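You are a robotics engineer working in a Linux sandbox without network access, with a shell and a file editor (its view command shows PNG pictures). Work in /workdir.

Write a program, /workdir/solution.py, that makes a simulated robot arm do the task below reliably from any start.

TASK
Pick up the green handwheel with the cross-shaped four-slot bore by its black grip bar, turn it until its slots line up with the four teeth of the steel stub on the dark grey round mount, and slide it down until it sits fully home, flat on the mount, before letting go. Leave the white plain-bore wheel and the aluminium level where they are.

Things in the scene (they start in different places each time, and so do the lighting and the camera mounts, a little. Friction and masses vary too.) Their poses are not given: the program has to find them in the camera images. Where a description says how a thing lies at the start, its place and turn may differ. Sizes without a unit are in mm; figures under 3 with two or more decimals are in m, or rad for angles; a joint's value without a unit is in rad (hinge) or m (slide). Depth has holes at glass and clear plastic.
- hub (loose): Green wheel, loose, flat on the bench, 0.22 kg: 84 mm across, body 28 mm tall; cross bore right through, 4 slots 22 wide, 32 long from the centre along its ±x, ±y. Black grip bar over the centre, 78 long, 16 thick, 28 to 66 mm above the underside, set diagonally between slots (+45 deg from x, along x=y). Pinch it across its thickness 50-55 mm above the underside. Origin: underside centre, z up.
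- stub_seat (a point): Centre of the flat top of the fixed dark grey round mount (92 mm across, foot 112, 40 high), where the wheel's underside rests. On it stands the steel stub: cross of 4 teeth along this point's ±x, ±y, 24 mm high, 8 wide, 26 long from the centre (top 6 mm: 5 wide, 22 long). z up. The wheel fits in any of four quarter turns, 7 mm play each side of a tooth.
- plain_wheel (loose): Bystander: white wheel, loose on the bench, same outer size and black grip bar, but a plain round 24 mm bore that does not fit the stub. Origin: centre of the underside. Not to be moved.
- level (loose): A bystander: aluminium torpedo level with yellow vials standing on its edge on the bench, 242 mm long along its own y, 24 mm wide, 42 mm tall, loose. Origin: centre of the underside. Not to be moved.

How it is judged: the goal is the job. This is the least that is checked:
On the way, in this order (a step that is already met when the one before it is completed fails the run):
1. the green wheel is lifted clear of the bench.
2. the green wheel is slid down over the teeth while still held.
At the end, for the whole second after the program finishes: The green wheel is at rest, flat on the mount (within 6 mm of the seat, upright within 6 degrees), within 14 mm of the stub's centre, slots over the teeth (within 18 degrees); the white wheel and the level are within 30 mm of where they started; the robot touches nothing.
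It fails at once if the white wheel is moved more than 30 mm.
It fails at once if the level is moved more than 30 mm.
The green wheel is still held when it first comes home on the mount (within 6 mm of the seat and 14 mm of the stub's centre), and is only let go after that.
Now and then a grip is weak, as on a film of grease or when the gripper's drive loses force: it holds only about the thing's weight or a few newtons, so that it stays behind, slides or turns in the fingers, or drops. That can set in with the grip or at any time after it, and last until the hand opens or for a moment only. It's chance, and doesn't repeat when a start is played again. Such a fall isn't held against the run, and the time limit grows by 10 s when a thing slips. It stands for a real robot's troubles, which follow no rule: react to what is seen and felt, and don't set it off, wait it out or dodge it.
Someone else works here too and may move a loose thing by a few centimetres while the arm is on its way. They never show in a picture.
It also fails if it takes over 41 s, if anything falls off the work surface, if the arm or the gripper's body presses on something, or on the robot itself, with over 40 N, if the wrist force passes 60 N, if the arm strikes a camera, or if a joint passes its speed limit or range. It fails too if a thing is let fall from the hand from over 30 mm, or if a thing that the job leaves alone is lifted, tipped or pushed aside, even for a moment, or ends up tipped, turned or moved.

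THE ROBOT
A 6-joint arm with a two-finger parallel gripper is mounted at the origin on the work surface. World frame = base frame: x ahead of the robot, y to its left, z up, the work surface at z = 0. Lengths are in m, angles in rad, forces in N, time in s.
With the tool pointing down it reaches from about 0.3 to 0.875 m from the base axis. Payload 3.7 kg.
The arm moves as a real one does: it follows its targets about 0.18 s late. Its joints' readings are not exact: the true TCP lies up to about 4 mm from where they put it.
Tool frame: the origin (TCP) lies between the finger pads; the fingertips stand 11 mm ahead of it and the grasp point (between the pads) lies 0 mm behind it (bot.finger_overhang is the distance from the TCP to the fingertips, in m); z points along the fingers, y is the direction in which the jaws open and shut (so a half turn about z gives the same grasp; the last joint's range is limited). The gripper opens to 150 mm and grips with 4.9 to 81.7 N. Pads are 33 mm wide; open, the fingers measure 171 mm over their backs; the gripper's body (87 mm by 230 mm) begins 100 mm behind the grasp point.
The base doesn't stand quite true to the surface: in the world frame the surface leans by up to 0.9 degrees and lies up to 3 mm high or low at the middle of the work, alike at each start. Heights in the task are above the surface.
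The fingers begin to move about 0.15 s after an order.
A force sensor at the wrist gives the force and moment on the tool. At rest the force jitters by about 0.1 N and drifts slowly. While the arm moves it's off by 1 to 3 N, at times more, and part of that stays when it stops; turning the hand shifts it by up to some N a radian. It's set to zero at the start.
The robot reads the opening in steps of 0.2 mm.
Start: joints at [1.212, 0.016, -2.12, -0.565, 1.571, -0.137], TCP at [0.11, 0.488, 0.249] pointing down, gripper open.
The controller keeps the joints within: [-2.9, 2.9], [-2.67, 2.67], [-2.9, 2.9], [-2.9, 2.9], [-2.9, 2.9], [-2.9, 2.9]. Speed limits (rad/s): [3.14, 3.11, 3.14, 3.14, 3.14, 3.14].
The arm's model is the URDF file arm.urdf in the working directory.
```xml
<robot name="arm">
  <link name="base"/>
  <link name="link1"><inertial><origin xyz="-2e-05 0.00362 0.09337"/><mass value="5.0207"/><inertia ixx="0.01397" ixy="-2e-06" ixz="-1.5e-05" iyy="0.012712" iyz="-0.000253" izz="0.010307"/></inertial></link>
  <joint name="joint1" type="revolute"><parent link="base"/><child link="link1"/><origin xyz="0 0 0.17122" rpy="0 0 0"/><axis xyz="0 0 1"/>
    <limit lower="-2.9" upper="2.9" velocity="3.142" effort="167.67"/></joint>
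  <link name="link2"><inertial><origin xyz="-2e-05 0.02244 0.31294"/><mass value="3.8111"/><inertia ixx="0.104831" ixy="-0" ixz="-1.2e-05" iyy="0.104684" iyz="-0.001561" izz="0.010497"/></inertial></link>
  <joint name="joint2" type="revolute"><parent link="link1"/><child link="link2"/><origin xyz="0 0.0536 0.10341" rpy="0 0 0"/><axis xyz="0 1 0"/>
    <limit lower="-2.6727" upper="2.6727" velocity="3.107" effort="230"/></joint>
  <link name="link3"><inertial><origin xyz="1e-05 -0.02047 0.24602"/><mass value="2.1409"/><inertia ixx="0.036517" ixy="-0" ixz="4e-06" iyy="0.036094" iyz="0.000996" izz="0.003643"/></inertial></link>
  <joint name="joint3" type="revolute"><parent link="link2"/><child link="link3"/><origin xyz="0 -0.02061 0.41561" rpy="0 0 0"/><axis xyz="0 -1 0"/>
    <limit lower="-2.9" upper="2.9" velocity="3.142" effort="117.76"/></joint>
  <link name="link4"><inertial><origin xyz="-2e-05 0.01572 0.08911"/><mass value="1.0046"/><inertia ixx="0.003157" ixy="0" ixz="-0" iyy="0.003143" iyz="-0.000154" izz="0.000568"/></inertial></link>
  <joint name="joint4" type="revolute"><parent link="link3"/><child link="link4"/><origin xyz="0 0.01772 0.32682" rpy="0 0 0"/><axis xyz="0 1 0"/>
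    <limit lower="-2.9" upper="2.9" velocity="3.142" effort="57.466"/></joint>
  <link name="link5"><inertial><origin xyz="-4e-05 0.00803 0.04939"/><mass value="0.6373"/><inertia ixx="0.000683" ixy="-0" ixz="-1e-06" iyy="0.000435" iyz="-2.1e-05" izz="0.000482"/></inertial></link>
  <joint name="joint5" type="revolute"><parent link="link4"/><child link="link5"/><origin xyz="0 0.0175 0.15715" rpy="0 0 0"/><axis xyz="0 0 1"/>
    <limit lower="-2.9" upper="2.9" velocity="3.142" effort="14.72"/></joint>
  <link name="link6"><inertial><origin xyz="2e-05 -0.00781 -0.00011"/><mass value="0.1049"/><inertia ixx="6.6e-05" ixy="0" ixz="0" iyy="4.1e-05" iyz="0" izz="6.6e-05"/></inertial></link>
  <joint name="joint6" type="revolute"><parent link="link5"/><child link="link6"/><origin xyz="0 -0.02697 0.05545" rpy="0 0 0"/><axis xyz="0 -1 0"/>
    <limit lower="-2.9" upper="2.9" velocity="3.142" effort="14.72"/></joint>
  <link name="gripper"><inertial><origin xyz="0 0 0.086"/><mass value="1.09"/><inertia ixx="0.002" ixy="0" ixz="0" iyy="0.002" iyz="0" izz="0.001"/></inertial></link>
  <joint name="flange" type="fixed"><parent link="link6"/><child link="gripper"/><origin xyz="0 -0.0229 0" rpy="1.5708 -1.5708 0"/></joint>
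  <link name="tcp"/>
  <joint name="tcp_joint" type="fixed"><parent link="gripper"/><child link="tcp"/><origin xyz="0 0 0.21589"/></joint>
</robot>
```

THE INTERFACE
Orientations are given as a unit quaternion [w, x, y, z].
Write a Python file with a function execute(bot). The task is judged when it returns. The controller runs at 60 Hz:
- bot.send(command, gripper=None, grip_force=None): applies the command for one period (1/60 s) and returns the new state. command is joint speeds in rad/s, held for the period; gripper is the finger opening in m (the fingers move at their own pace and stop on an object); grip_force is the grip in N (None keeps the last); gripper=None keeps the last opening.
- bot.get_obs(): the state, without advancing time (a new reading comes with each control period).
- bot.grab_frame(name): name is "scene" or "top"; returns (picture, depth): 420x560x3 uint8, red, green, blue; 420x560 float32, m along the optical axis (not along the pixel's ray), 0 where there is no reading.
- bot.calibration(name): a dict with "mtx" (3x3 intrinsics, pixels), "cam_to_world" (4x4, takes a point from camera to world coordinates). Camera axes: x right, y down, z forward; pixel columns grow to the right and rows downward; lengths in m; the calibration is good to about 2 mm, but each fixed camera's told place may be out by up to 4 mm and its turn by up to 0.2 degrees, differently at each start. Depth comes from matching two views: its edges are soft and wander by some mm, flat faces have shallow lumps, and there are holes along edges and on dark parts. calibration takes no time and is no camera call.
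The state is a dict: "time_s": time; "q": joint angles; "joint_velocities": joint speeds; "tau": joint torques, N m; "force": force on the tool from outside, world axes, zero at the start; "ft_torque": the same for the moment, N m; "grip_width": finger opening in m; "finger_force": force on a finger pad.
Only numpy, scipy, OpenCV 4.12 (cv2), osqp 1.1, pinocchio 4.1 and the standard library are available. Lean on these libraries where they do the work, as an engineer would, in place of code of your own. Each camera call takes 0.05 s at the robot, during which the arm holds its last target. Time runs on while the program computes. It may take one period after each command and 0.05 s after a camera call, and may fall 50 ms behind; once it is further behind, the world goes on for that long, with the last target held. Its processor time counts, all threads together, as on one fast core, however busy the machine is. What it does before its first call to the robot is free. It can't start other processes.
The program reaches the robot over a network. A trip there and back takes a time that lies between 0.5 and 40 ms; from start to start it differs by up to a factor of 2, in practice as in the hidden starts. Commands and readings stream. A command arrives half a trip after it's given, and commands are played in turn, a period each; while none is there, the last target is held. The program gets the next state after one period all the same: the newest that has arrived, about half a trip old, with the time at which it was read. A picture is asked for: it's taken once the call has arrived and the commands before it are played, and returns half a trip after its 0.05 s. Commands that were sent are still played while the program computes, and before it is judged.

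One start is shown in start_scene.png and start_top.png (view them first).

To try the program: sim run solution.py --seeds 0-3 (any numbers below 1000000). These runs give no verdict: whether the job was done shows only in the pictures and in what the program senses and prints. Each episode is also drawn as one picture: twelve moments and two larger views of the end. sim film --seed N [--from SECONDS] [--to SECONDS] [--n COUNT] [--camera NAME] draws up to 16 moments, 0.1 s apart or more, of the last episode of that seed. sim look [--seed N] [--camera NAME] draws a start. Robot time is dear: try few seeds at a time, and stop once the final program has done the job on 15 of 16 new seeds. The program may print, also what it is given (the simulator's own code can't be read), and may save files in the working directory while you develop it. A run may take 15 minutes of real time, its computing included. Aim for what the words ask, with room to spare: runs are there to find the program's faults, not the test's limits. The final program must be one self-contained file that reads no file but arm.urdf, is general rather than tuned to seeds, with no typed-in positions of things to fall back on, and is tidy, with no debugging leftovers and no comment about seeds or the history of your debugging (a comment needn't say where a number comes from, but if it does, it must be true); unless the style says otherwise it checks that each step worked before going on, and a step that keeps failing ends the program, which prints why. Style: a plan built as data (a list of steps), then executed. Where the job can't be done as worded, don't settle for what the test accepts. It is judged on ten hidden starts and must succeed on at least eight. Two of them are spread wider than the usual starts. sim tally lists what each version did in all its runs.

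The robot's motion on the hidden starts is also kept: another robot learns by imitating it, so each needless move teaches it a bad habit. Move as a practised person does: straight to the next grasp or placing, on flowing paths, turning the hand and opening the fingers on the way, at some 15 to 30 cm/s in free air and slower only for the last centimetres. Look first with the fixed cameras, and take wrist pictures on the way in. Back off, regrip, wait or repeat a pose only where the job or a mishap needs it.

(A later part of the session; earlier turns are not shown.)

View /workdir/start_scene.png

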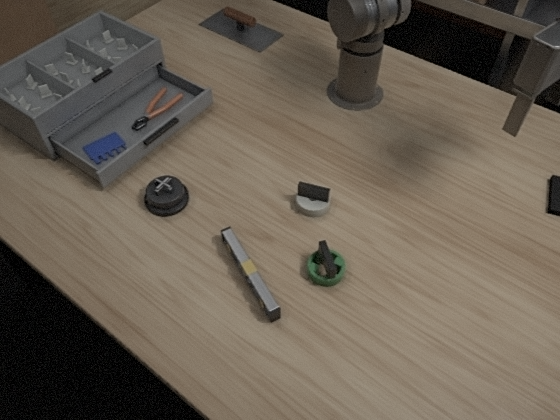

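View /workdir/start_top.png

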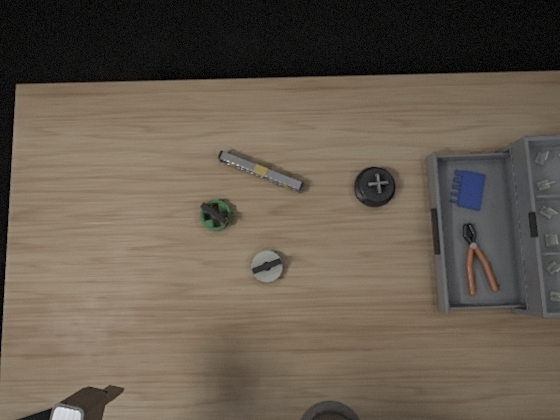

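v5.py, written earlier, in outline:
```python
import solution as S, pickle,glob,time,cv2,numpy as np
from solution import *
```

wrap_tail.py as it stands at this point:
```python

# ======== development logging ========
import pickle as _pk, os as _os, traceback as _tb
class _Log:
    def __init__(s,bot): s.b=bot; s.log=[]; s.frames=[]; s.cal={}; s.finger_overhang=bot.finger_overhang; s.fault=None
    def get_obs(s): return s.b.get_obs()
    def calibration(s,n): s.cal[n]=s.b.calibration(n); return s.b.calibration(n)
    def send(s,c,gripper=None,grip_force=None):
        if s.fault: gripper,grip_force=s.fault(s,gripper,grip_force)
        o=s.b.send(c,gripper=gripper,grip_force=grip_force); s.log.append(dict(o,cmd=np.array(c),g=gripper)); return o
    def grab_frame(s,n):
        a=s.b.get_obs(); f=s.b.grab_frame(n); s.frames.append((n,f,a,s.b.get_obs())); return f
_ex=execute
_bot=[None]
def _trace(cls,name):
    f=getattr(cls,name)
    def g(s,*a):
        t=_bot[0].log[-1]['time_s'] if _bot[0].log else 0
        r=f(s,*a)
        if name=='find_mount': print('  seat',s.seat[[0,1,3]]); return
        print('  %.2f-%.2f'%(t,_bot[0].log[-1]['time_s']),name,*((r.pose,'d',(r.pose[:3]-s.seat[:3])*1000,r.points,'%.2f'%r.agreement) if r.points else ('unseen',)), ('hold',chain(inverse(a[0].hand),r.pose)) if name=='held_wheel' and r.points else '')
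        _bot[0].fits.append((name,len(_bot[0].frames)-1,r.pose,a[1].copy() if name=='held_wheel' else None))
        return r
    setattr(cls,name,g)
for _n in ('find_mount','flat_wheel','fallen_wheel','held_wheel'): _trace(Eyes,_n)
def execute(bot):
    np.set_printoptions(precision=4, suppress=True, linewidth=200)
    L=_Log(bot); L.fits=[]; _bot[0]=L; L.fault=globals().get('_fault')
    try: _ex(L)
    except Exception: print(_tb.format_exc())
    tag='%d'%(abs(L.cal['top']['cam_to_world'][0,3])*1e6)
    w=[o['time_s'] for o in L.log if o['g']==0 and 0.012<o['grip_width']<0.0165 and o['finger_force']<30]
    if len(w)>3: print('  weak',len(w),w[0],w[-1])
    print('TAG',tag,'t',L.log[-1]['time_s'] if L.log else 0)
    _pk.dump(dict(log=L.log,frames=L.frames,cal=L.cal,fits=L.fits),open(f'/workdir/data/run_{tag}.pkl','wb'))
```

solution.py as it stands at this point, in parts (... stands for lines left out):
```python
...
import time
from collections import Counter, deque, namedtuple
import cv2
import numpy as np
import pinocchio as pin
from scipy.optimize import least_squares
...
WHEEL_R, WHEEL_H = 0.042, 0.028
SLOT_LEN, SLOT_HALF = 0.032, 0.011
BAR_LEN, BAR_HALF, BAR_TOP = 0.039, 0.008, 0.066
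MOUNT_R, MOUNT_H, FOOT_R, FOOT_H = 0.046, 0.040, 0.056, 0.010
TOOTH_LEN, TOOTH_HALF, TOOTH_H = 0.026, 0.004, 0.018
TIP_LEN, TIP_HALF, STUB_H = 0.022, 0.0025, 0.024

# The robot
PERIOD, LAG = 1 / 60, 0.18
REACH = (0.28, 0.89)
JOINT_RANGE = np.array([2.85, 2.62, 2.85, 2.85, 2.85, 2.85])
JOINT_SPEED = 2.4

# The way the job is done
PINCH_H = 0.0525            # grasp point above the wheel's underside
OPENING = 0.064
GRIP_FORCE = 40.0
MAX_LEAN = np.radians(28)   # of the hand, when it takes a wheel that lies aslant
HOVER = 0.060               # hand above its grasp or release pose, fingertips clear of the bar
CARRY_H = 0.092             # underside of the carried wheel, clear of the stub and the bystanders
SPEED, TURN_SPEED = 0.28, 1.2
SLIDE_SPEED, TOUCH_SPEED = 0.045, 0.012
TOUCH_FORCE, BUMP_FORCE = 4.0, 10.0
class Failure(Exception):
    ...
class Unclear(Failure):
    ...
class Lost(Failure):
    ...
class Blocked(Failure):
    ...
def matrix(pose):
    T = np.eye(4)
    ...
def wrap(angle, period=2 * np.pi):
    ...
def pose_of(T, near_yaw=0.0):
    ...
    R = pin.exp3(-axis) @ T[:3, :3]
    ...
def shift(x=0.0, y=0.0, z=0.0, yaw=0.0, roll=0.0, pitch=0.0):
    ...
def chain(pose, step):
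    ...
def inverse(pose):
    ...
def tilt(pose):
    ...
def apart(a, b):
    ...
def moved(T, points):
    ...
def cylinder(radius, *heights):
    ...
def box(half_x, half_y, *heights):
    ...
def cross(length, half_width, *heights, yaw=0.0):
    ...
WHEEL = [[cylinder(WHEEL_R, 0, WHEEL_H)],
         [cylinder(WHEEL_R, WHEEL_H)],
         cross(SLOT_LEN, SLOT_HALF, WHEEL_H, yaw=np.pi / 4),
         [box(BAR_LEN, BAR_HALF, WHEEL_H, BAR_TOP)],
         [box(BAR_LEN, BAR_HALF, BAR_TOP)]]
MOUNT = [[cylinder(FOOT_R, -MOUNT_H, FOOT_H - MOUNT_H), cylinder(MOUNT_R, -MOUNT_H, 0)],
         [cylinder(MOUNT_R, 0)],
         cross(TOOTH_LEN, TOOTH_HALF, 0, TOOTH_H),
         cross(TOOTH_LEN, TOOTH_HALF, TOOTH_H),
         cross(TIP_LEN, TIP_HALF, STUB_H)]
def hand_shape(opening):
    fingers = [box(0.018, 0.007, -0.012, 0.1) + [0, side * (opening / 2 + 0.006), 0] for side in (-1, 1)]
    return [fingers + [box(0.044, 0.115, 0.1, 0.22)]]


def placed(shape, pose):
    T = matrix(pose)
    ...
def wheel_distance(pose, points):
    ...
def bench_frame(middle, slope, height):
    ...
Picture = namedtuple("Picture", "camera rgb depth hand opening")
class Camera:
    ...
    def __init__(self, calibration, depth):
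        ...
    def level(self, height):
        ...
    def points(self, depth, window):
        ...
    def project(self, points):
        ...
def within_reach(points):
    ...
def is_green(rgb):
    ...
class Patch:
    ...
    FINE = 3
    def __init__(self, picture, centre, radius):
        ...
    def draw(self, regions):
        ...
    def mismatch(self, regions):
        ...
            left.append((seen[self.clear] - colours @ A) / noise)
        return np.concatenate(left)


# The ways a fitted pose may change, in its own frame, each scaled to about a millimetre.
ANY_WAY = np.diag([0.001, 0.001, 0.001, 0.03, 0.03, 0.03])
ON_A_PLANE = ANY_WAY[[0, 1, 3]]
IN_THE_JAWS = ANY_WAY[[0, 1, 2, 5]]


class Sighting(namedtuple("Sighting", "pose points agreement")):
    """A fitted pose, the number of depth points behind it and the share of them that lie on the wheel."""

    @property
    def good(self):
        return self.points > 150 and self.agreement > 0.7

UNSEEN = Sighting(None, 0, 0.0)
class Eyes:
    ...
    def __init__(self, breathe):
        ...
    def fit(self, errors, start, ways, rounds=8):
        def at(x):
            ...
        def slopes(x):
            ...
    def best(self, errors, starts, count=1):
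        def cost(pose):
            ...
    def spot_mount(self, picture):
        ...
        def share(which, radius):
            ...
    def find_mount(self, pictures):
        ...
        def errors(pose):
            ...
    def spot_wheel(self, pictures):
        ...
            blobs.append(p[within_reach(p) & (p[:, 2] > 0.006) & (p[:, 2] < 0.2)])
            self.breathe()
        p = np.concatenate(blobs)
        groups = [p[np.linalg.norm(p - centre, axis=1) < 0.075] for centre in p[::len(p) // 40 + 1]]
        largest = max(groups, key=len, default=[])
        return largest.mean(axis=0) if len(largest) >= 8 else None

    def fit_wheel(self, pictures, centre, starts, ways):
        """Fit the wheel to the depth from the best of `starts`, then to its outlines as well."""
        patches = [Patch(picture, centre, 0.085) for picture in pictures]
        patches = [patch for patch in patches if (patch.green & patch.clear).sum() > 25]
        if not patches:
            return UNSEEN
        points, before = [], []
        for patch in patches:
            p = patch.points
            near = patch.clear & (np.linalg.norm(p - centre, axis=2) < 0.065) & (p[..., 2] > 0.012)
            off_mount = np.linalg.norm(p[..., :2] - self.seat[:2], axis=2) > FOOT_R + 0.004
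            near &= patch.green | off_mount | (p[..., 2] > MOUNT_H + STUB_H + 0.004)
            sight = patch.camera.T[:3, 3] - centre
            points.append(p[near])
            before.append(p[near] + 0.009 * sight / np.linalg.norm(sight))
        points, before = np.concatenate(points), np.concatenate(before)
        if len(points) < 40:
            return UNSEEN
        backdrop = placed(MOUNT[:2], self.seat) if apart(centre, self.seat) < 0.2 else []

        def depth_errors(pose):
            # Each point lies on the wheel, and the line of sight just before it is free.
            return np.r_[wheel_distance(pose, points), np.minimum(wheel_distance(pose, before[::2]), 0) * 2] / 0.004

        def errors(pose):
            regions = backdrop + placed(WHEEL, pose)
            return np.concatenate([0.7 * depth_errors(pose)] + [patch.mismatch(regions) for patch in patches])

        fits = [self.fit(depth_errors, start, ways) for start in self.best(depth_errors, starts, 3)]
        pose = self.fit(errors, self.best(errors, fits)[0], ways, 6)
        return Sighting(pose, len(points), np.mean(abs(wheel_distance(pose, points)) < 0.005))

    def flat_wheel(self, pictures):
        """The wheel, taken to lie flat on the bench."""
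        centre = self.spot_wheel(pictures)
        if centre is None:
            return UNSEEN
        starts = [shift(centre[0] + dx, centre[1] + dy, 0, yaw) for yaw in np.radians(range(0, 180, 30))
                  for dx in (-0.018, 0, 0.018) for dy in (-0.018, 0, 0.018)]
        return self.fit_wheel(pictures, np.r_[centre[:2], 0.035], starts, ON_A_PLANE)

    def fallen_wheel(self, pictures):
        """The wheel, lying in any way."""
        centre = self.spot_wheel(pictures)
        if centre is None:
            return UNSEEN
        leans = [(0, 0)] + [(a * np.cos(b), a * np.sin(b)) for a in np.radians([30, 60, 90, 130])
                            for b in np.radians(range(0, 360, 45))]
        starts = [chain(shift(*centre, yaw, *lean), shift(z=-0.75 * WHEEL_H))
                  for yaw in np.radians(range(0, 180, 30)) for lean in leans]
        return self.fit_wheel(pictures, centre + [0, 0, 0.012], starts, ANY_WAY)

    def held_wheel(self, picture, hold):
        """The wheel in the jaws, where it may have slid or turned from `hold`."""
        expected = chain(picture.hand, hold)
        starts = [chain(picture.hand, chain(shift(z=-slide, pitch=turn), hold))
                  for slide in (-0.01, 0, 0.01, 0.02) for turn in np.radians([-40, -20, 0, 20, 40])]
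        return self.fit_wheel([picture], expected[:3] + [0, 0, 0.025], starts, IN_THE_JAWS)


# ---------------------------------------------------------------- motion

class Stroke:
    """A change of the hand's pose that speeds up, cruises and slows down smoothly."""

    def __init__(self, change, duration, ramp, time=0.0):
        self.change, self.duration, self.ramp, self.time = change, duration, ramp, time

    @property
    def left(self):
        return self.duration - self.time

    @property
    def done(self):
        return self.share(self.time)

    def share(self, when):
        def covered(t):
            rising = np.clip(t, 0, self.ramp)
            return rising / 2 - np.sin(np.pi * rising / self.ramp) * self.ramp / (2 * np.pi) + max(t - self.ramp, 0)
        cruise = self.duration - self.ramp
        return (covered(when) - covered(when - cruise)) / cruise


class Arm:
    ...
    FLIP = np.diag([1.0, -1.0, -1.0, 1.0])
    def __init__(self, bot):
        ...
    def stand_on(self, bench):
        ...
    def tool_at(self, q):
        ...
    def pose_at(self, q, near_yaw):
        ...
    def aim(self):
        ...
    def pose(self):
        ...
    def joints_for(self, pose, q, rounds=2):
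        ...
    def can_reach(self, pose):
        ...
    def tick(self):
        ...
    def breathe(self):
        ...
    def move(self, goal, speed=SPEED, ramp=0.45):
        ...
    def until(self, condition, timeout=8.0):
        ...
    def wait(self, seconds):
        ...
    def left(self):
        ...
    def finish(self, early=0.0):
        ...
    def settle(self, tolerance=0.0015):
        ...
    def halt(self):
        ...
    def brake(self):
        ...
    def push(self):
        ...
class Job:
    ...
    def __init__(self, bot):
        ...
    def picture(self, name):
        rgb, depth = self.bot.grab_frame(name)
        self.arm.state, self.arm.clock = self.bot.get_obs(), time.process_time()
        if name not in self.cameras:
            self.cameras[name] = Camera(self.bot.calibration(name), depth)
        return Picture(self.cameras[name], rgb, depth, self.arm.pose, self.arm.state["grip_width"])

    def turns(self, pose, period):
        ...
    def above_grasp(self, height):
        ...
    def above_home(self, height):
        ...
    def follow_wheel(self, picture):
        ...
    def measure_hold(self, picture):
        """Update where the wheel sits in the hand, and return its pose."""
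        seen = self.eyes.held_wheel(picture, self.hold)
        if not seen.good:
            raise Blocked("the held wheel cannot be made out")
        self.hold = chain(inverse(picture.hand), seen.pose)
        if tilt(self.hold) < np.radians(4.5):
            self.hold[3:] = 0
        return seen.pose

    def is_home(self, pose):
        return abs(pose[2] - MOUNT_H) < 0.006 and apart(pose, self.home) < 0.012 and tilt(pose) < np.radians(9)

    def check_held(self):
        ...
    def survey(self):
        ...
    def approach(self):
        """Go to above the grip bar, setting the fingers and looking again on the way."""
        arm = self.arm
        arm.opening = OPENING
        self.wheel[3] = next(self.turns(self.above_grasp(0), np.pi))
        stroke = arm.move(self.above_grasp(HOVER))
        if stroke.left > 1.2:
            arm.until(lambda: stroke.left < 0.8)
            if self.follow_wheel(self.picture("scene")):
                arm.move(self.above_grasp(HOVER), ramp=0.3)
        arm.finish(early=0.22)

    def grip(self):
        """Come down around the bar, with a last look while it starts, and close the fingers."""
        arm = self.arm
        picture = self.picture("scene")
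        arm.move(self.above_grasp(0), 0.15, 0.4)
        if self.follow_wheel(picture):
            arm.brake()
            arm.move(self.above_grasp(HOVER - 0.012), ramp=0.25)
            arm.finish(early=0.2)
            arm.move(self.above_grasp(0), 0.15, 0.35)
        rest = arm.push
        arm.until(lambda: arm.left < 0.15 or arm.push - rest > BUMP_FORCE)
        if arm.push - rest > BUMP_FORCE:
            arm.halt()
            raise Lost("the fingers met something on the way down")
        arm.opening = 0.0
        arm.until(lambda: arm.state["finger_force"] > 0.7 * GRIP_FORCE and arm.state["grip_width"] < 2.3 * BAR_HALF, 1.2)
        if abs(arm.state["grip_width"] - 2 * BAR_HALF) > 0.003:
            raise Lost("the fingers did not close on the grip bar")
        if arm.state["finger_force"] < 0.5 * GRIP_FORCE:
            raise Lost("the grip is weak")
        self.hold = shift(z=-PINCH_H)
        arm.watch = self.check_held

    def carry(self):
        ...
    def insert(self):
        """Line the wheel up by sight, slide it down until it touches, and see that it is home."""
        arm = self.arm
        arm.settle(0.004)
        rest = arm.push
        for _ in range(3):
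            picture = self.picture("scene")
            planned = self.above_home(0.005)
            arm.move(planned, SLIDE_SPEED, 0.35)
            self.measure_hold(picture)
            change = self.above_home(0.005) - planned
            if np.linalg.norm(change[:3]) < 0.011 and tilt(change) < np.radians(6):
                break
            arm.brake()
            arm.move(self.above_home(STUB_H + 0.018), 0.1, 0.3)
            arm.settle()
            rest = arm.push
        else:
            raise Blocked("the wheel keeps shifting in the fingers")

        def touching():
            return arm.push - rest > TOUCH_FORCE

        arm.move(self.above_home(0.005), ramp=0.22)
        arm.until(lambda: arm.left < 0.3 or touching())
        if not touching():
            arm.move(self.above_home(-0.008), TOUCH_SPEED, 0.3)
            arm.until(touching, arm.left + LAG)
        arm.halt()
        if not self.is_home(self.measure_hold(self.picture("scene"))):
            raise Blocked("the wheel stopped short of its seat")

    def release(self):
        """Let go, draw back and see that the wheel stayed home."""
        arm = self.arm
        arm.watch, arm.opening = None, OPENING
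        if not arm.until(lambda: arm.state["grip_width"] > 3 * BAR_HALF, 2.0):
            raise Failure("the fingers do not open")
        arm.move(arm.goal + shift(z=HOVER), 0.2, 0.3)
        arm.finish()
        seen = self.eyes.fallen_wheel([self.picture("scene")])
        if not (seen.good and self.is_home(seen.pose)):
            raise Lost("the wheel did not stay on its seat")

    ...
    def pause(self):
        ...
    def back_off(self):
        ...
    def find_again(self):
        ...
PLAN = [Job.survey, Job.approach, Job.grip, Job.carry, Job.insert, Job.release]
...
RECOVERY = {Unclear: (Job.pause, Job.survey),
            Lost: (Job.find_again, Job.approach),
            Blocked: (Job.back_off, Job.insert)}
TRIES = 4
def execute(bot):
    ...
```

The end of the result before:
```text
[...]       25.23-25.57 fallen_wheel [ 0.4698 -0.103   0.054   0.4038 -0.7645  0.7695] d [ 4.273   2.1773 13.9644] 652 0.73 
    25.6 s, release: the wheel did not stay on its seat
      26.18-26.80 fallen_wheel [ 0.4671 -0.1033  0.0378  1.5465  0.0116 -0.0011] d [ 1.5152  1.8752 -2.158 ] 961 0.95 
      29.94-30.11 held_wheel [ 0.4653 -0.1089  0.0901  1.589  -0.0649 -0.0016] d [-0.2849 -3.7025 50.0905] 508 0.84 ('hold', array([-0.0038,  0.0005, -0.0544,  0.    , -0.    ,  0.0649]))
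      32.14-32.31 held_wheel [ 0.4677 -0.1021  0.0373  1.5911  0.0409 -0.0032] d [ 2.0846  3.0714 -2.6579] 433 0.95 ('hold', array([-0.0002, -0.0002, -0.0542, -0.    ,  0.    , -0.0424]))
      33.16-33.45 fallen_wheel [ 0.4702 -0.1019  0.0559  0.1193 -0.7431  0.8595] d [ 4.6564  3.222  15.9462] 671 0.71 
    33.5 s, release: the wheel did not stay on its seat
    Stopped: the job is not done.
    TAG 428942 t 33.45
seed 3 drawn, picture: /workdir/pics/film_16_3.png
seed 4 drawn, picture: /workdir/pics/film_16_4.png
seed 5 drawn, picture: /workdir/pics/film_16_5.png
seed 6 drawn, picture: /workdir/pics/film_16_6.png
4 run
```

```bash
cd /workdir; cat > rp.py <<'E'
import sys,pickle,glob
from solution import *
from v5 import overlay
class RB:
    def __init__(s,d): s.d=d; s.i=-1; s.o=d['log'][0]
    def get_obs(s): return s.o
    def calibration(s,n): return s.d['cal'][n]
    def send(s,*a,**k): return s.o
    def grab_frame(s,n): s.i+=1; f=s.d['frames'][s.i]; s.o=f[3]; return f[1]
def load(tag):
    d=pickle.load(open(f'data/run_{tag}.pkl','rb'));b=RB(d);j=Job(b);j.eyes.breathe=lambda:0;j.survey()
    b.i=-1;pics=[]
    for f in d['frames']:
        j.arm.goal[3]=j.arm.pose_at(f[3]['q'],0)[3]; pics.append(j.picture(f[0]))
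    return d,j,pics
if __name__=='__main__':
    ims=[]
    for tag in sys.argv[1:]:
        d,j,pics=load(tag)
        for name,i,pose,hold in d['fits'][2:8]:
            if pose is None: continue
            p=pics[i] if d['frames'][i][0]=='scene' else pics[i-1]
            ims.append(np.vstack([overlay(p,it,pose[:3]+[0,0,.02],4,36) for it in ([],[(WHEEL,pose),([hand_shape(p.opening)[0]],p.hand)])]))
    while len(ims)%6: ims.append(ims[0]*0)
    cv2.imwrite('pics/z.png',np.vstack([np.hstack(ims[i:i+6]) for i in range(0,len(ims),6)]))
E
python3 rp.py 428942 450089 436706
```

View /workdir/pics/z.png

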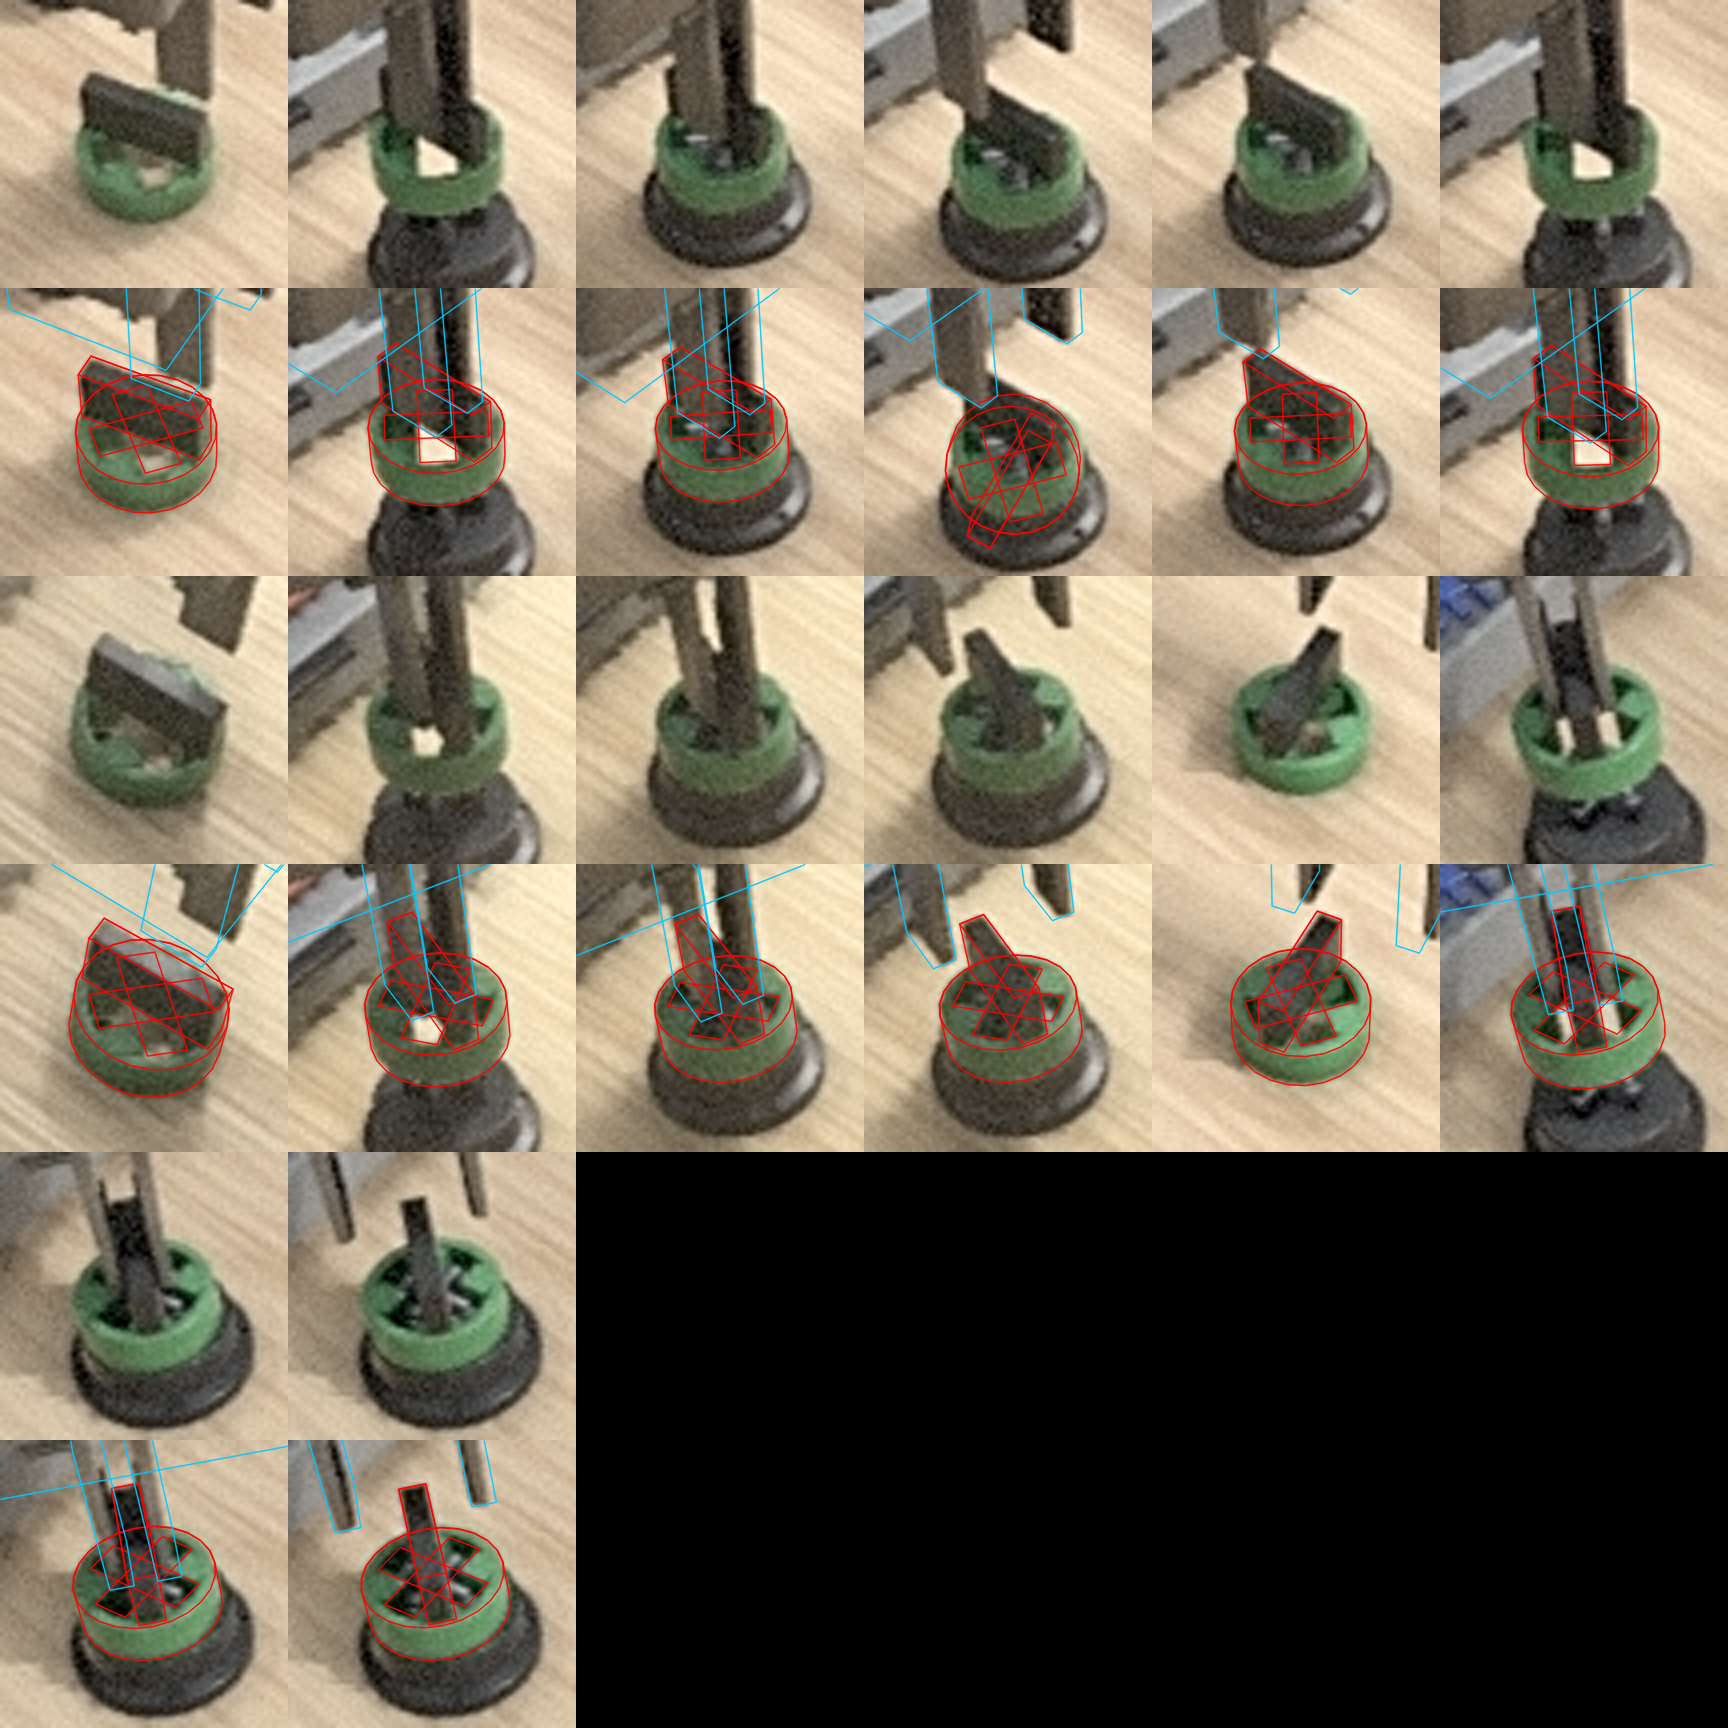

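```bash
cd /workdir; python3 - <<'E'
s=open('solution.py').read()
a=s.index("    def fallen_wheel"); b=s.index("# ---------------------------------------------------------------- motion")
s=s[:a]+'''    def fallen_wheel(self, pictures):
        """The wheel, lying in any way: upright if that explains the pictures, else at any slant."""
        centre = self.spot_wheel(pictures)
        if centre is None:
            return UNSEEN

        def search(leans, spread, keep):
            starts = [chain(shift(*(centre + step), yaw, *lean), shift(z=-0.75 * WHEEL_H))
                      for lean in leans for yaw in np.radians(range(0, 180, 30)) for step in spread]
            return self.fit_wheel(pictures, centre + [0, 0, 0.012], starts, ANY_WAY, keep)

        upright = search([(0, 0)], AROUND, 3)
        if upright.agreement > 0.88 or not upright.points:
            return upright
        leans = [(a * np.cos(b), a * np.sin(b)) for a in np.radians([30, 60, 90, 130])
                 for b in np.radians(range(0, 360, 45))]
        sight = centre - pictures[0].camera.T[:3, 3]
        slanted = search(leans, [0 * sight, 0.015 * sight / np.linalg.norm(sight)], 8)
        return max(upright, slanted, key=lambda seen: seen.agreement)

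    def seated_wheel(self, picture, home):
        """The wheel, where it was let go."""
        return self.fit_wheel([picture], home[:3] + [0, 0, 0.025], [home], ANY_WAY)

    def held_wheel(self, picture, hold):
        """The wheel in the jaws, where it may have slid or turned from `hold`."""
        expected = chain(picture.hand, hold)
        centre = chain(expected, shift(z=0.025))[:3]
        starts = [chain(picture.hand, chain(shift(z=-slide, pitch=turn), hold))
                  for slide in (-0.01, 0, 0.01, 0.02) for turn in np.radians([-40, -20, 0, 20, 40])]
        seen = self.fit_wheel([picture], centre, starts, IN_THE_JAWS, 2)
        if seen.good and tilt(chain(inverse(picture.hand), seen.pose)) < np.radians(5):
            # Too slight a turn to be told from none; the place is found better without it.
            seen = self.fit_wheel([picture], centre, [np.r_[seen.pose[:3], picture.hand[3:]]], ANY_WAY[:3])
        return seen


'''+s[b:]
s=s.replace("def fit_wheel(self, pictures, centre, starts, ways):","def fit_wheel(self, pictures, centre, starts, ways, keep=3):").replace("self.best(depth_errors, starts, 3)","self.best(depth_errors, starts, keep)")
s=s.replace('''        starts = [shift(centre[0] + dx, centre[1] + dy, 0, yaw) for yaw in np.radians(range(0, 180, 30))
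                  for dx in (-0.018, 0, 0.018) for dy in (-0.018, 0, 0.018)]
''','''        starts = [shift(*(centre + step)[:2], 0, yaw) for yaw in np.radians(range(0, 180, 30)) for step in AROUND]
''').replace('''IN_THE_JAWS = ANY_WAY[[0, 1, 2, 5]]
''','''IN_THE_JAWS = ANY_WAY[[0, 1, 2, 5]]
# Places to try about a first guess.
AROUND = 0.018 * np.array([(x, y, 0) for x in (-1, 0, 1) for y in (-1, 0, 1)])
''')
s=s.replace('''        if tilt(self.hold) < np.radians(4.5):
            self.hold[3:] = 0
''','')
s=s.replace('''        seen = self.eyes.fallen_wheel([self.picture("scene")])
''','''        seen = self.eyes.seated_wheel(self.picture("scene"), self.home)
''')
s=s.replace("box(0.018, 0.007, -0.012, 0.1)","box(0.018, 0.007, -0.012, 0.12)").replace("box(0.044, 0.115, 0.1, 0.22)","box(0.044, 0.115, 0.12, 0.22)")
s=s.replace('''        return Picture(self.cameras[name], rgb, depth, self.arm.pose, self.arm.state["grip_width"])''','''        hand = arm.pose_at(arm.state["q"] - CAMERA_TIME * arm.state["joint_velocities"], arm.aim[3])
        return Picture(self.cameras[name], rgb, depth, hand, arm.state["grip_width"])''').replace('''        rgb, depth = self.bot.grab_frame(name)
        self.arm.state, self.arm.clock =''','''        arm = self.arm
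        rgb, depth = self.bot.grab_frame(name)
        arm.state, arm.clock =''').replace("PERIOD, LAG = 1 / 60, 0.18","PERIOD, LAG, CAMERA_TIME = 1 / 60, 0.18, 0.05")
open('solution.py','w').write(s)
E
sed -i "s/'fallen_wheel','held_wheel')/'fallen_wheel','held_wheel','seated_wheel')/" wrap_tail.py
cat > ev.py <<'E'
from rp import *
np.set_printoptions(precision=1,suppress=True,floatmode='fixed')
def u(p): return np.r_[p[:3]*1000,np.degrees(p[3:])]
for tag in '459114 450089 436706 428942 433485 429537'.split():
    d,j,pics=load(tag);e=j.eyes
    hv,hm,en=pics[4:7]
    home=shift(*e.seat[:3],hm.hand[3])
    ref=e.fit_wheel([en],home[:3]+[0,0,.025],[home],ON_A_PLANE)
    print(tag,'ref hold',u(chain(inverse(hm.hand),ref.pose)),'ref-seat',u(ref.pose-home))
    for p in (hv,hm):
        t=time.process_time();s=e.held_wheel(p,shift(z=-PINCH_H));print('     held     ',u(chain(inverse(p.hand),s.pose)),s.points,round(s.agreement,2),round(time.process_time()-t,2))
    for nm,s in (('seated',e.seated_wheel(en,home)),('fallen',e.fallen_wheel([en])),('fallen0',e.fallen_wheel([pics[3]]))):
        print('    ',nm,u(s.pose-(home if nm!='fallen0' else j.wheel)),s.points,round(s.agreement,2))
E
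OMP_NUM_THREADS=1 OPENBLAS_NUM_THREADS=1 python3 ev.py
```

```text
459114 ref hold [  0.1  -1.4 -53.3  -0.3   0.2   0.0] ref-seat [ 2.5  0.9  0.0 -0.3 -0.0  0.0]
     held      [ -1.4  -0.3 -55.8   0.0  -0.0  -0.0] 561 0.9 0.13
     held      [ -0.9  -0.2 -55.6   0.0  -0.0  -0.0] 651 0.97 0.14
     seated [ 1.0  0.2 -2.9  0.3  0.9  0.8] 979 0.93
     fallen [ 1.3  0.4 -2.8  0.0  1.1  0.5] 966 0.94
     fallen0 [-13.9  20.3  -2.0   1.4   0.0   0.4] 1046 0.94
450089 ref hold [ -4.6   3.6 -54.1  -1.1   0.2  -0.0] ref-seat [ 1.5  0.9  0.0 -1.1 -0.0  0.0]
     held      [ -5.5   3.6 -57.3   0.0  -0.0  -0.0] 562 0.88 0.13
     held      [ -5.3   3.6 -55.7   0.0   0.0  -0.0] 380 0.99 0.12
     seated [ 0.4  1.3 -1.9 -1.6  2.5  0.3] 725 0.92
     fallen [ 0.9  1.4 -1.6 -1.6  2.1  0.1] 717 0.93
     fallen0 [ 0.3  1.4 -1.3  0.1  2.1 -2.3] 1026 0.94
436706 ref hold [ -0.8  -0.5 -53.7   1.5   0.1   0.0] ref-seat [ 1.1  0.6  0.0  1.5 -0.0  0.0]
     held      [ -2.4  -1.4 -55.7   0.0  -0.0  -0.0] 696 0.84 0.19
     held      [ -1.3  -1.1 -54.2   0.0  -0.0  -0.0] 660 0.94 0.12
     seated [ 1.8  1.0 -1.0  1.2  2.1 -1.7] 957 0.96
     fallen [ 1.9  1.3 -1.0  1.4  2.5 -1.9] 946 0.97
     fallen0 [-0.0 -0.7 -1.2  1.0 -0.7 -1.7] 892 0.93
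428942 ref hold [ -2.0  -1.8 -53.9   1.9   0.1  -0.1] ref-seat [ 1.9  0.7  0.0  1.9 -0.0  0.0]
     held      [ -2.8  -0.6 -56.6   0.0  -0.0   0.0] 523 0.84 0.13
     held      [ -2.5   0.3 -56.9   0.0   0.0  -0.0] 455 0.93 0.09
     seated [ 1.2  1.3 -3.1  0.6  2.4  0.4] 660 0.92
     fallen [ 1.4  1.5 -3.4  0.2  3.1 -0.1] 657 0.92
     fallen0 [ 0.3 -1.0 -1.9  0.9 -1.0 -1.5] 848 0.96
433485 ref hold [  3.3   3.5 -55.6   1.6   0.0  -2.9] ref-seat [ 4.1  1.5  0.0  1.6 -0.0  0.0]
     held      [ -1.9   3.2 -58.0   0.0  -0.0  -0.0] 633 0.89 0.19
     held      [  0.3   3.7 -54.8   0.0  -0.0  -0.0] 587 0.95 0.19
     seated [ 4.5  1.5 -1.3  1.9  1.2 -2.4] 952 0.93
     fallen [ 4.7  1.6 -1.0  1.5  1.1 -3.1] 941 0.95
     fallen0 [-0.3 -1.1 -1.4  1.3 -1.5 -0.2] 866 0.95
429537 ref hold [ -3.5   1.3 -55.2   0.2   0.1   1.8] ref-seat [ 1.2 -0.9  0.0  0.2 -0.0  0.0]
     held      [ -2.8   1.9 -56.3   0.0  -0.0  -0.0] 482 0.87 0.16
     held      [ -2.6   1.8 -55.3   0.0  -0.0   0.0] 504 0.95 0.13
     seated [ 1.3 -0.9 -2.1 -1.0  1.7 -0.4] 758 0.93
     fallen [ 1.6 -0.7 -2.0 -1.4  1.8 -0.7] 751 0.95
     fallen0 [16.3 -9.3 -0.3  1.0  0.9  0.2] 1084 0.93
```

```bash
cd /workdir; python3 - <<'E'
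s=open('solution.py').read()
s=s.replace("return abs(pose[2] - MOUNT_H) < 0.006 and apart(pose, self.home) < 0.012 and tilt(pose) < np.radians(9)","return -0.01 < pose[2] - MOUNT_H < 0.004 and apart(pose, self.home) < 0.012 and tilt(pose) < np.radians(9)")
s=s.replace("PINCH_H = 0.0525 ","PINCH_H = 0.052  ").replace("above_home(0.005)","above_home(0.004)")
open('solution.py','w').write(s)
t=open('wrap_tail.py').read()
t=t.replace("""*((r.pose,'d',(r.pose[:3]-s.seat[:3])*1000,r.points""","""*((_u(r.pose-(0 if name=='flat_wheel' else shift(*s.seat[:3]))),r.points""").replace("chain(inverse(a[0].hand),r.pose))","_u(chain(inverse(a[0].hand),r.pose)))").replace("_bot=[None]","_bot=[None]\ndef _u(p): return ' '.join('%.1f'%x for x in np.r_[p[:3]*1000,np.degrees(p[3:])])")
open('wrap_tail.py','w').write(t)
E
cat solution.py wrap_tail.py > dev.py; sim run dev.py --seeds 6-13 | grep -v drawn
```

```text
seed 6: ran (10.68 s)
  peaks (forces smoothed over 0.04 s; joint_speed as a share of its limit): {'wrist_N': 12.72, 'joint_speed': 0.27}
  printed:
      seat [ 0.4656 -0.1052  0.8056]
      0.29-0.54 flat_wheel 568.1 61.9 0.0 106.0 -0.0 0.0 1538 0.95 
      2.49-2.71 flat_wheel 567.5 61.5 0.0 105.0 -0.0 0.0 884 0.94 
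      3.14-3.30 flat_wheel 567.8 61.9 0.0 105.9 -0.0 0.0 811 0.96 
      6.00-6.20 held_wheel 2.2 -0.6 47.9 91.3 -0.0 -0.0 503 0.84 ('hold', '-2.7 -0.5 -56.4 0.0 -0.0 0.0')
      8.13-8.32 held_wheel -0.4 -0.4 -3.1 91.2 -0.1 -0.1 446 0.94 ('hold', '-2.8 0.7 -56.5 0.0 0.0 -0.0')
      9.17-9.38 seated_wheel 1.4 1.4 -3.8 90.3 2.9 -0.2 634 0.94 
    The green wheel is home.
    TAG 428942 t 9.375
seed 7: ran (10.92 s)
  peaks (forces smoothed over 0.04 s; joint_speed as a share of its limit): {'wrist_N': 11.64, 'joint_speed': 0.17}
  printed:
      seat [ 0.5643 -0.0068  1.4046]
      0.36-0.59 flat_wheel 524.2 427.7 0.0 34.4 -0.0 0.0 1907 0.94 
      1.82-2.03 flat_wheel 525.1 428.0 0.0 33.5 -0.0 0.0 1240 0.95 
      2.47-2.67 flat_wheel 524.7 427.7 0.0 34.2 -0.0 0.0 1245 0.95 
      6.18-6.40 held_wheel -2.5 3.6 48.4 35.4 0.0 -0.1 667 0.89 ('hold', '-1.2 2.0 -56.1 0.0 0.0 0.0')
      8.32-8.58 held_wheel 1.9 0.3 -1.2 35.5 -0.0 -0.2 665 0.96 ('hold', '-0.1 1.8 -54.5 0.0 -0.0 -0.0')
      9.43-9.62 seated_wheel 2.3 1.0 -1.7 35.6 1.0 -0.8 1028 0.95 
    The green wheel is home.
    TAG 418956 t 9.6167
seed 8: ran (11.02 s)
  peaks (forces smoothed over 0.04 s; joint_speed as a share of its limit): {'wrist_N': 12.23, 'joint_speed': 0.31}; upsets: ['hub was moved 16 mm at 2.5 s']
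  printed:
      seat [ 0.5486 -0.0063  0.2497]
      0.37-0.58 flat_wheel 468.5 115.5 0.0 139.0 -0.0 0.0 1476 0.94 
      2.15-2.33 flat_wheel 469.3 115.1 0.0 138.8 -0.0 0.0 806 0.95 
      2.80-2.98 flat_wheel 477.5 128.7 0.0 139.5 -0.0 0.0 818 0.96 
      6.40-6.72 held_wheel 1.3 3.5 50.3 -119.4 0.0 -0.1 641 0.89 ('hold', '-1.7 1.8 -54.3 0.0 -0.0 -0.0')
      8.42-8.70 held_wheel 1.5 -0.8 -0.5 -120.7 -0.1 -0.2 456 0.98 ('hold', '-1.5 2.4 -53.6 0.0 -0.0 -0.0')
      9.55-9.72 seated_wheel 0.6 -0.7 -0.6 -122.6 -0.2 -0.6 740 0.95 
    The green wheel is home.
    TAG 432895 t 9.7167
seed 9: ran (11.15 s)
  peaks (forces smoothed over 0.04 s; joint_speed as a share of its limit): {'wrist_N': 14.24, 'joint_speed': 0.51}; upsets: ['hub was moved 22 mm at 2.5 s']
  printed:
      seat [ 0.503  -0.1265  0.1784]
      0.27-0.48 flat_wheel 576.4 189.9 0.0 167.2 -0.0 0.0 1619 0.89 
      2.18-2.45 flat_wheel 576.2 190.0 0.0 -12.0 -0.0 0.0 973 0.90 
      2.83-3.00 flat_wheel 557.7 179.1 0.0 167.8 -0.0 0.0 968 0.92 
      6.43-6.63 held_wheel -0.6 4.3 46.6 54.4 0.1 0.1 643 0.85 ('hold', '1.0 0.9 -57.3 0.0 0.0 0.0')
      8.63-8.85 held_wheel 0.5 0.0 -1.9 55.2 -0.1 -0.1 617 0.97 ('hold', '1.1 1.4 -55.6 0.0 0.0 0.0')
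      9.70-9.83 seated_wheel 1.4 1.1 -2.5 55.5 2.2 -2.0 899 0.94 
    The green wheel is home.
    TAG 446128 t 9.8333
seed 10: ran (10.52 s)
  peaks (forces smoothed over 0.04 s; joint_speed as a share of its limit): {'wrist_N': 10.72, 'joint_speed': 0.21}
  printed:
      seat [ 0.5725 -0.0644  0.9437]
      0.28-0.53 flat_wheel 446.4 307.1 0.0 23.2 -0.0 0.0 1605 0.94 
      1.65-1.87 flat_wheel 447.4 307.5 0.0 24.0 -0.0 0.0 966 0.95 
      2.28-2.50 flat_wheel 447.7 307.3 0.0 23.3 -0.0 0.0 973 0.92 
      5.87-6.12 held_wheel -1.9 5.9 48.4 9.1 0.0 -0.0 649 0.89 ('hold', '-0.4 3.1 -55.9 0.0 -0.0 0.0')
      7.92-8.17 held_wheel 1.8 -0.3 -0.1 9.1 -0.0 -0.2 436 0.95 ('hold', '0.4 3.0 -54.5 0.0 0.0 -0.0')
      9.02-9.20 seated_wheel 1.4 0.5 -0.9 7.2 -0.5 -0.7 632 0.94 
    The green wheel is home.
    TAG 428913 t 9.2
seed 11: ran (10.68 s)
  peaks (forces smoothed over 0.04 s; joint_speed as a share of its limit): {'wrist_N': 11.26, 'joint_speed': 0.38}
  printed:
      seat [ 0.5756 -0.1554  0.1833]
      0.23-0.50 flat_wheel 476.9 110.7 0.0 13.8 -0.0 0.0 1390 0.93 
      2.10-2.32 flat_wheel 476.4 110.7 0.0 14.3 -0.0 0.0 856 0.92 
      2.75-2.95 flat_wheel 476.7 110.5 0.0 14.2 -0.0 0.0 819 0.94 
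      5.95-6.17 held_wheel -1.8 2.8 48.1 54.9 -0.0 -0.1 623 0.88 ('hold', '-0.0 0.7 -56.4 0.0 -0.0 -0.0')
      8.10-8.33 held_wheel 1.1 1.0 -1.0 55.5 -0.1 -0.2 623 0.96 ('hold', '1.2 1.3 -54.6 0.0 -0.0 -0.0')
      9.18-9.37 seated_wheel 0.9 0.1 -2.0 56.0 0.9 -0.7 883 0.95 
    The green wheel is home.
    TAG 445330 t 9.3667
seed 12: ran (11.12 s)
  peaks (forces smoothed over 0.04 s; joint_speed as a share of its limit): {'wrist_N': 5.2, 'joint_speed': 0.27}
  printed:
      seat [ 0.5754 -0.0654  1.1525]
      0.28-0.57 flat_wheel 481.0 423.7 0.0 -26.9 -0.0 0.0 1757 0.88 
      1.73-1.93 flat_wheel 481.1 421.4 0.0 154.6 -0.0 0.0 1076 0.91 
      2.38-2.62 flat_wheel 481.7 421.8 0.0 -26.3 -0.0 0.0 1089 0.93 
      6.35-6.67 held_wheel 0.1 3.3 47.8 -68.8 0.0 -0.0 560 0.89 ('hold', '-0.3 1.0 -56.5 0.0 0.0 -0.0')
      8.53-8.77 held_wheel 2.1 -0.3 -0.7 -69.0 -0.0 -0.2 288 0.95 ('hold', '0.0 2.1 -54.0 0.0 -0.0 0.0')
      9.62-9.80 seated_wheel 0.4 0.8 -1.7 -74.1 2.3 0.8 491 0.92 
    The green wheel is home.
    TAG 441885 t 9.8
seed 13: ran (10.54 s)
  peaks (forces smoothed over 0.04 s; joint_speed as a share of its limit): {'wrist_N': 11.95, 'joint_speed': 0.21}; upsets: ['hub was moved 32 mm at 1.4 s']
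  printed:
      seat [ 0.5077 -0.0783  0.0653]
      0.28-0.50 flat_wheel 436.1 383.7 0.0 41.7 -0.0 0.0 1764 0.93 
      1.48-1.73 flat_wheel 419.0 356.5 0.0 41.3 -0.0 0.0 1005 0.94 
      2.12-2.33 flat_wheel 418.3 356.2 0.0 40.6 -0.0 0.0 988 0.93 
      5.87-6.12 held_wheel -2.9 2.3 48.6 48.6 0.0 -0.1 671 0.82 ('hold', '-2.1 1.2 -55.9 0.0 -0.0 -0.0')
      7.99-8.20 held_wheel 2.0 1.9 -0.4 48.7 -0.0 -0.1 639 0.96 ('hold', '0.3 1.7 -53.4 0.0 0.0 0.0')
      9.05-9.23 seated_wheel 2.2 1.7 -1.7 49.0 1.9 -1.4 890 0.94 
    The green wheel is home.
    TAG 456916 t 9.2333
8 run
```

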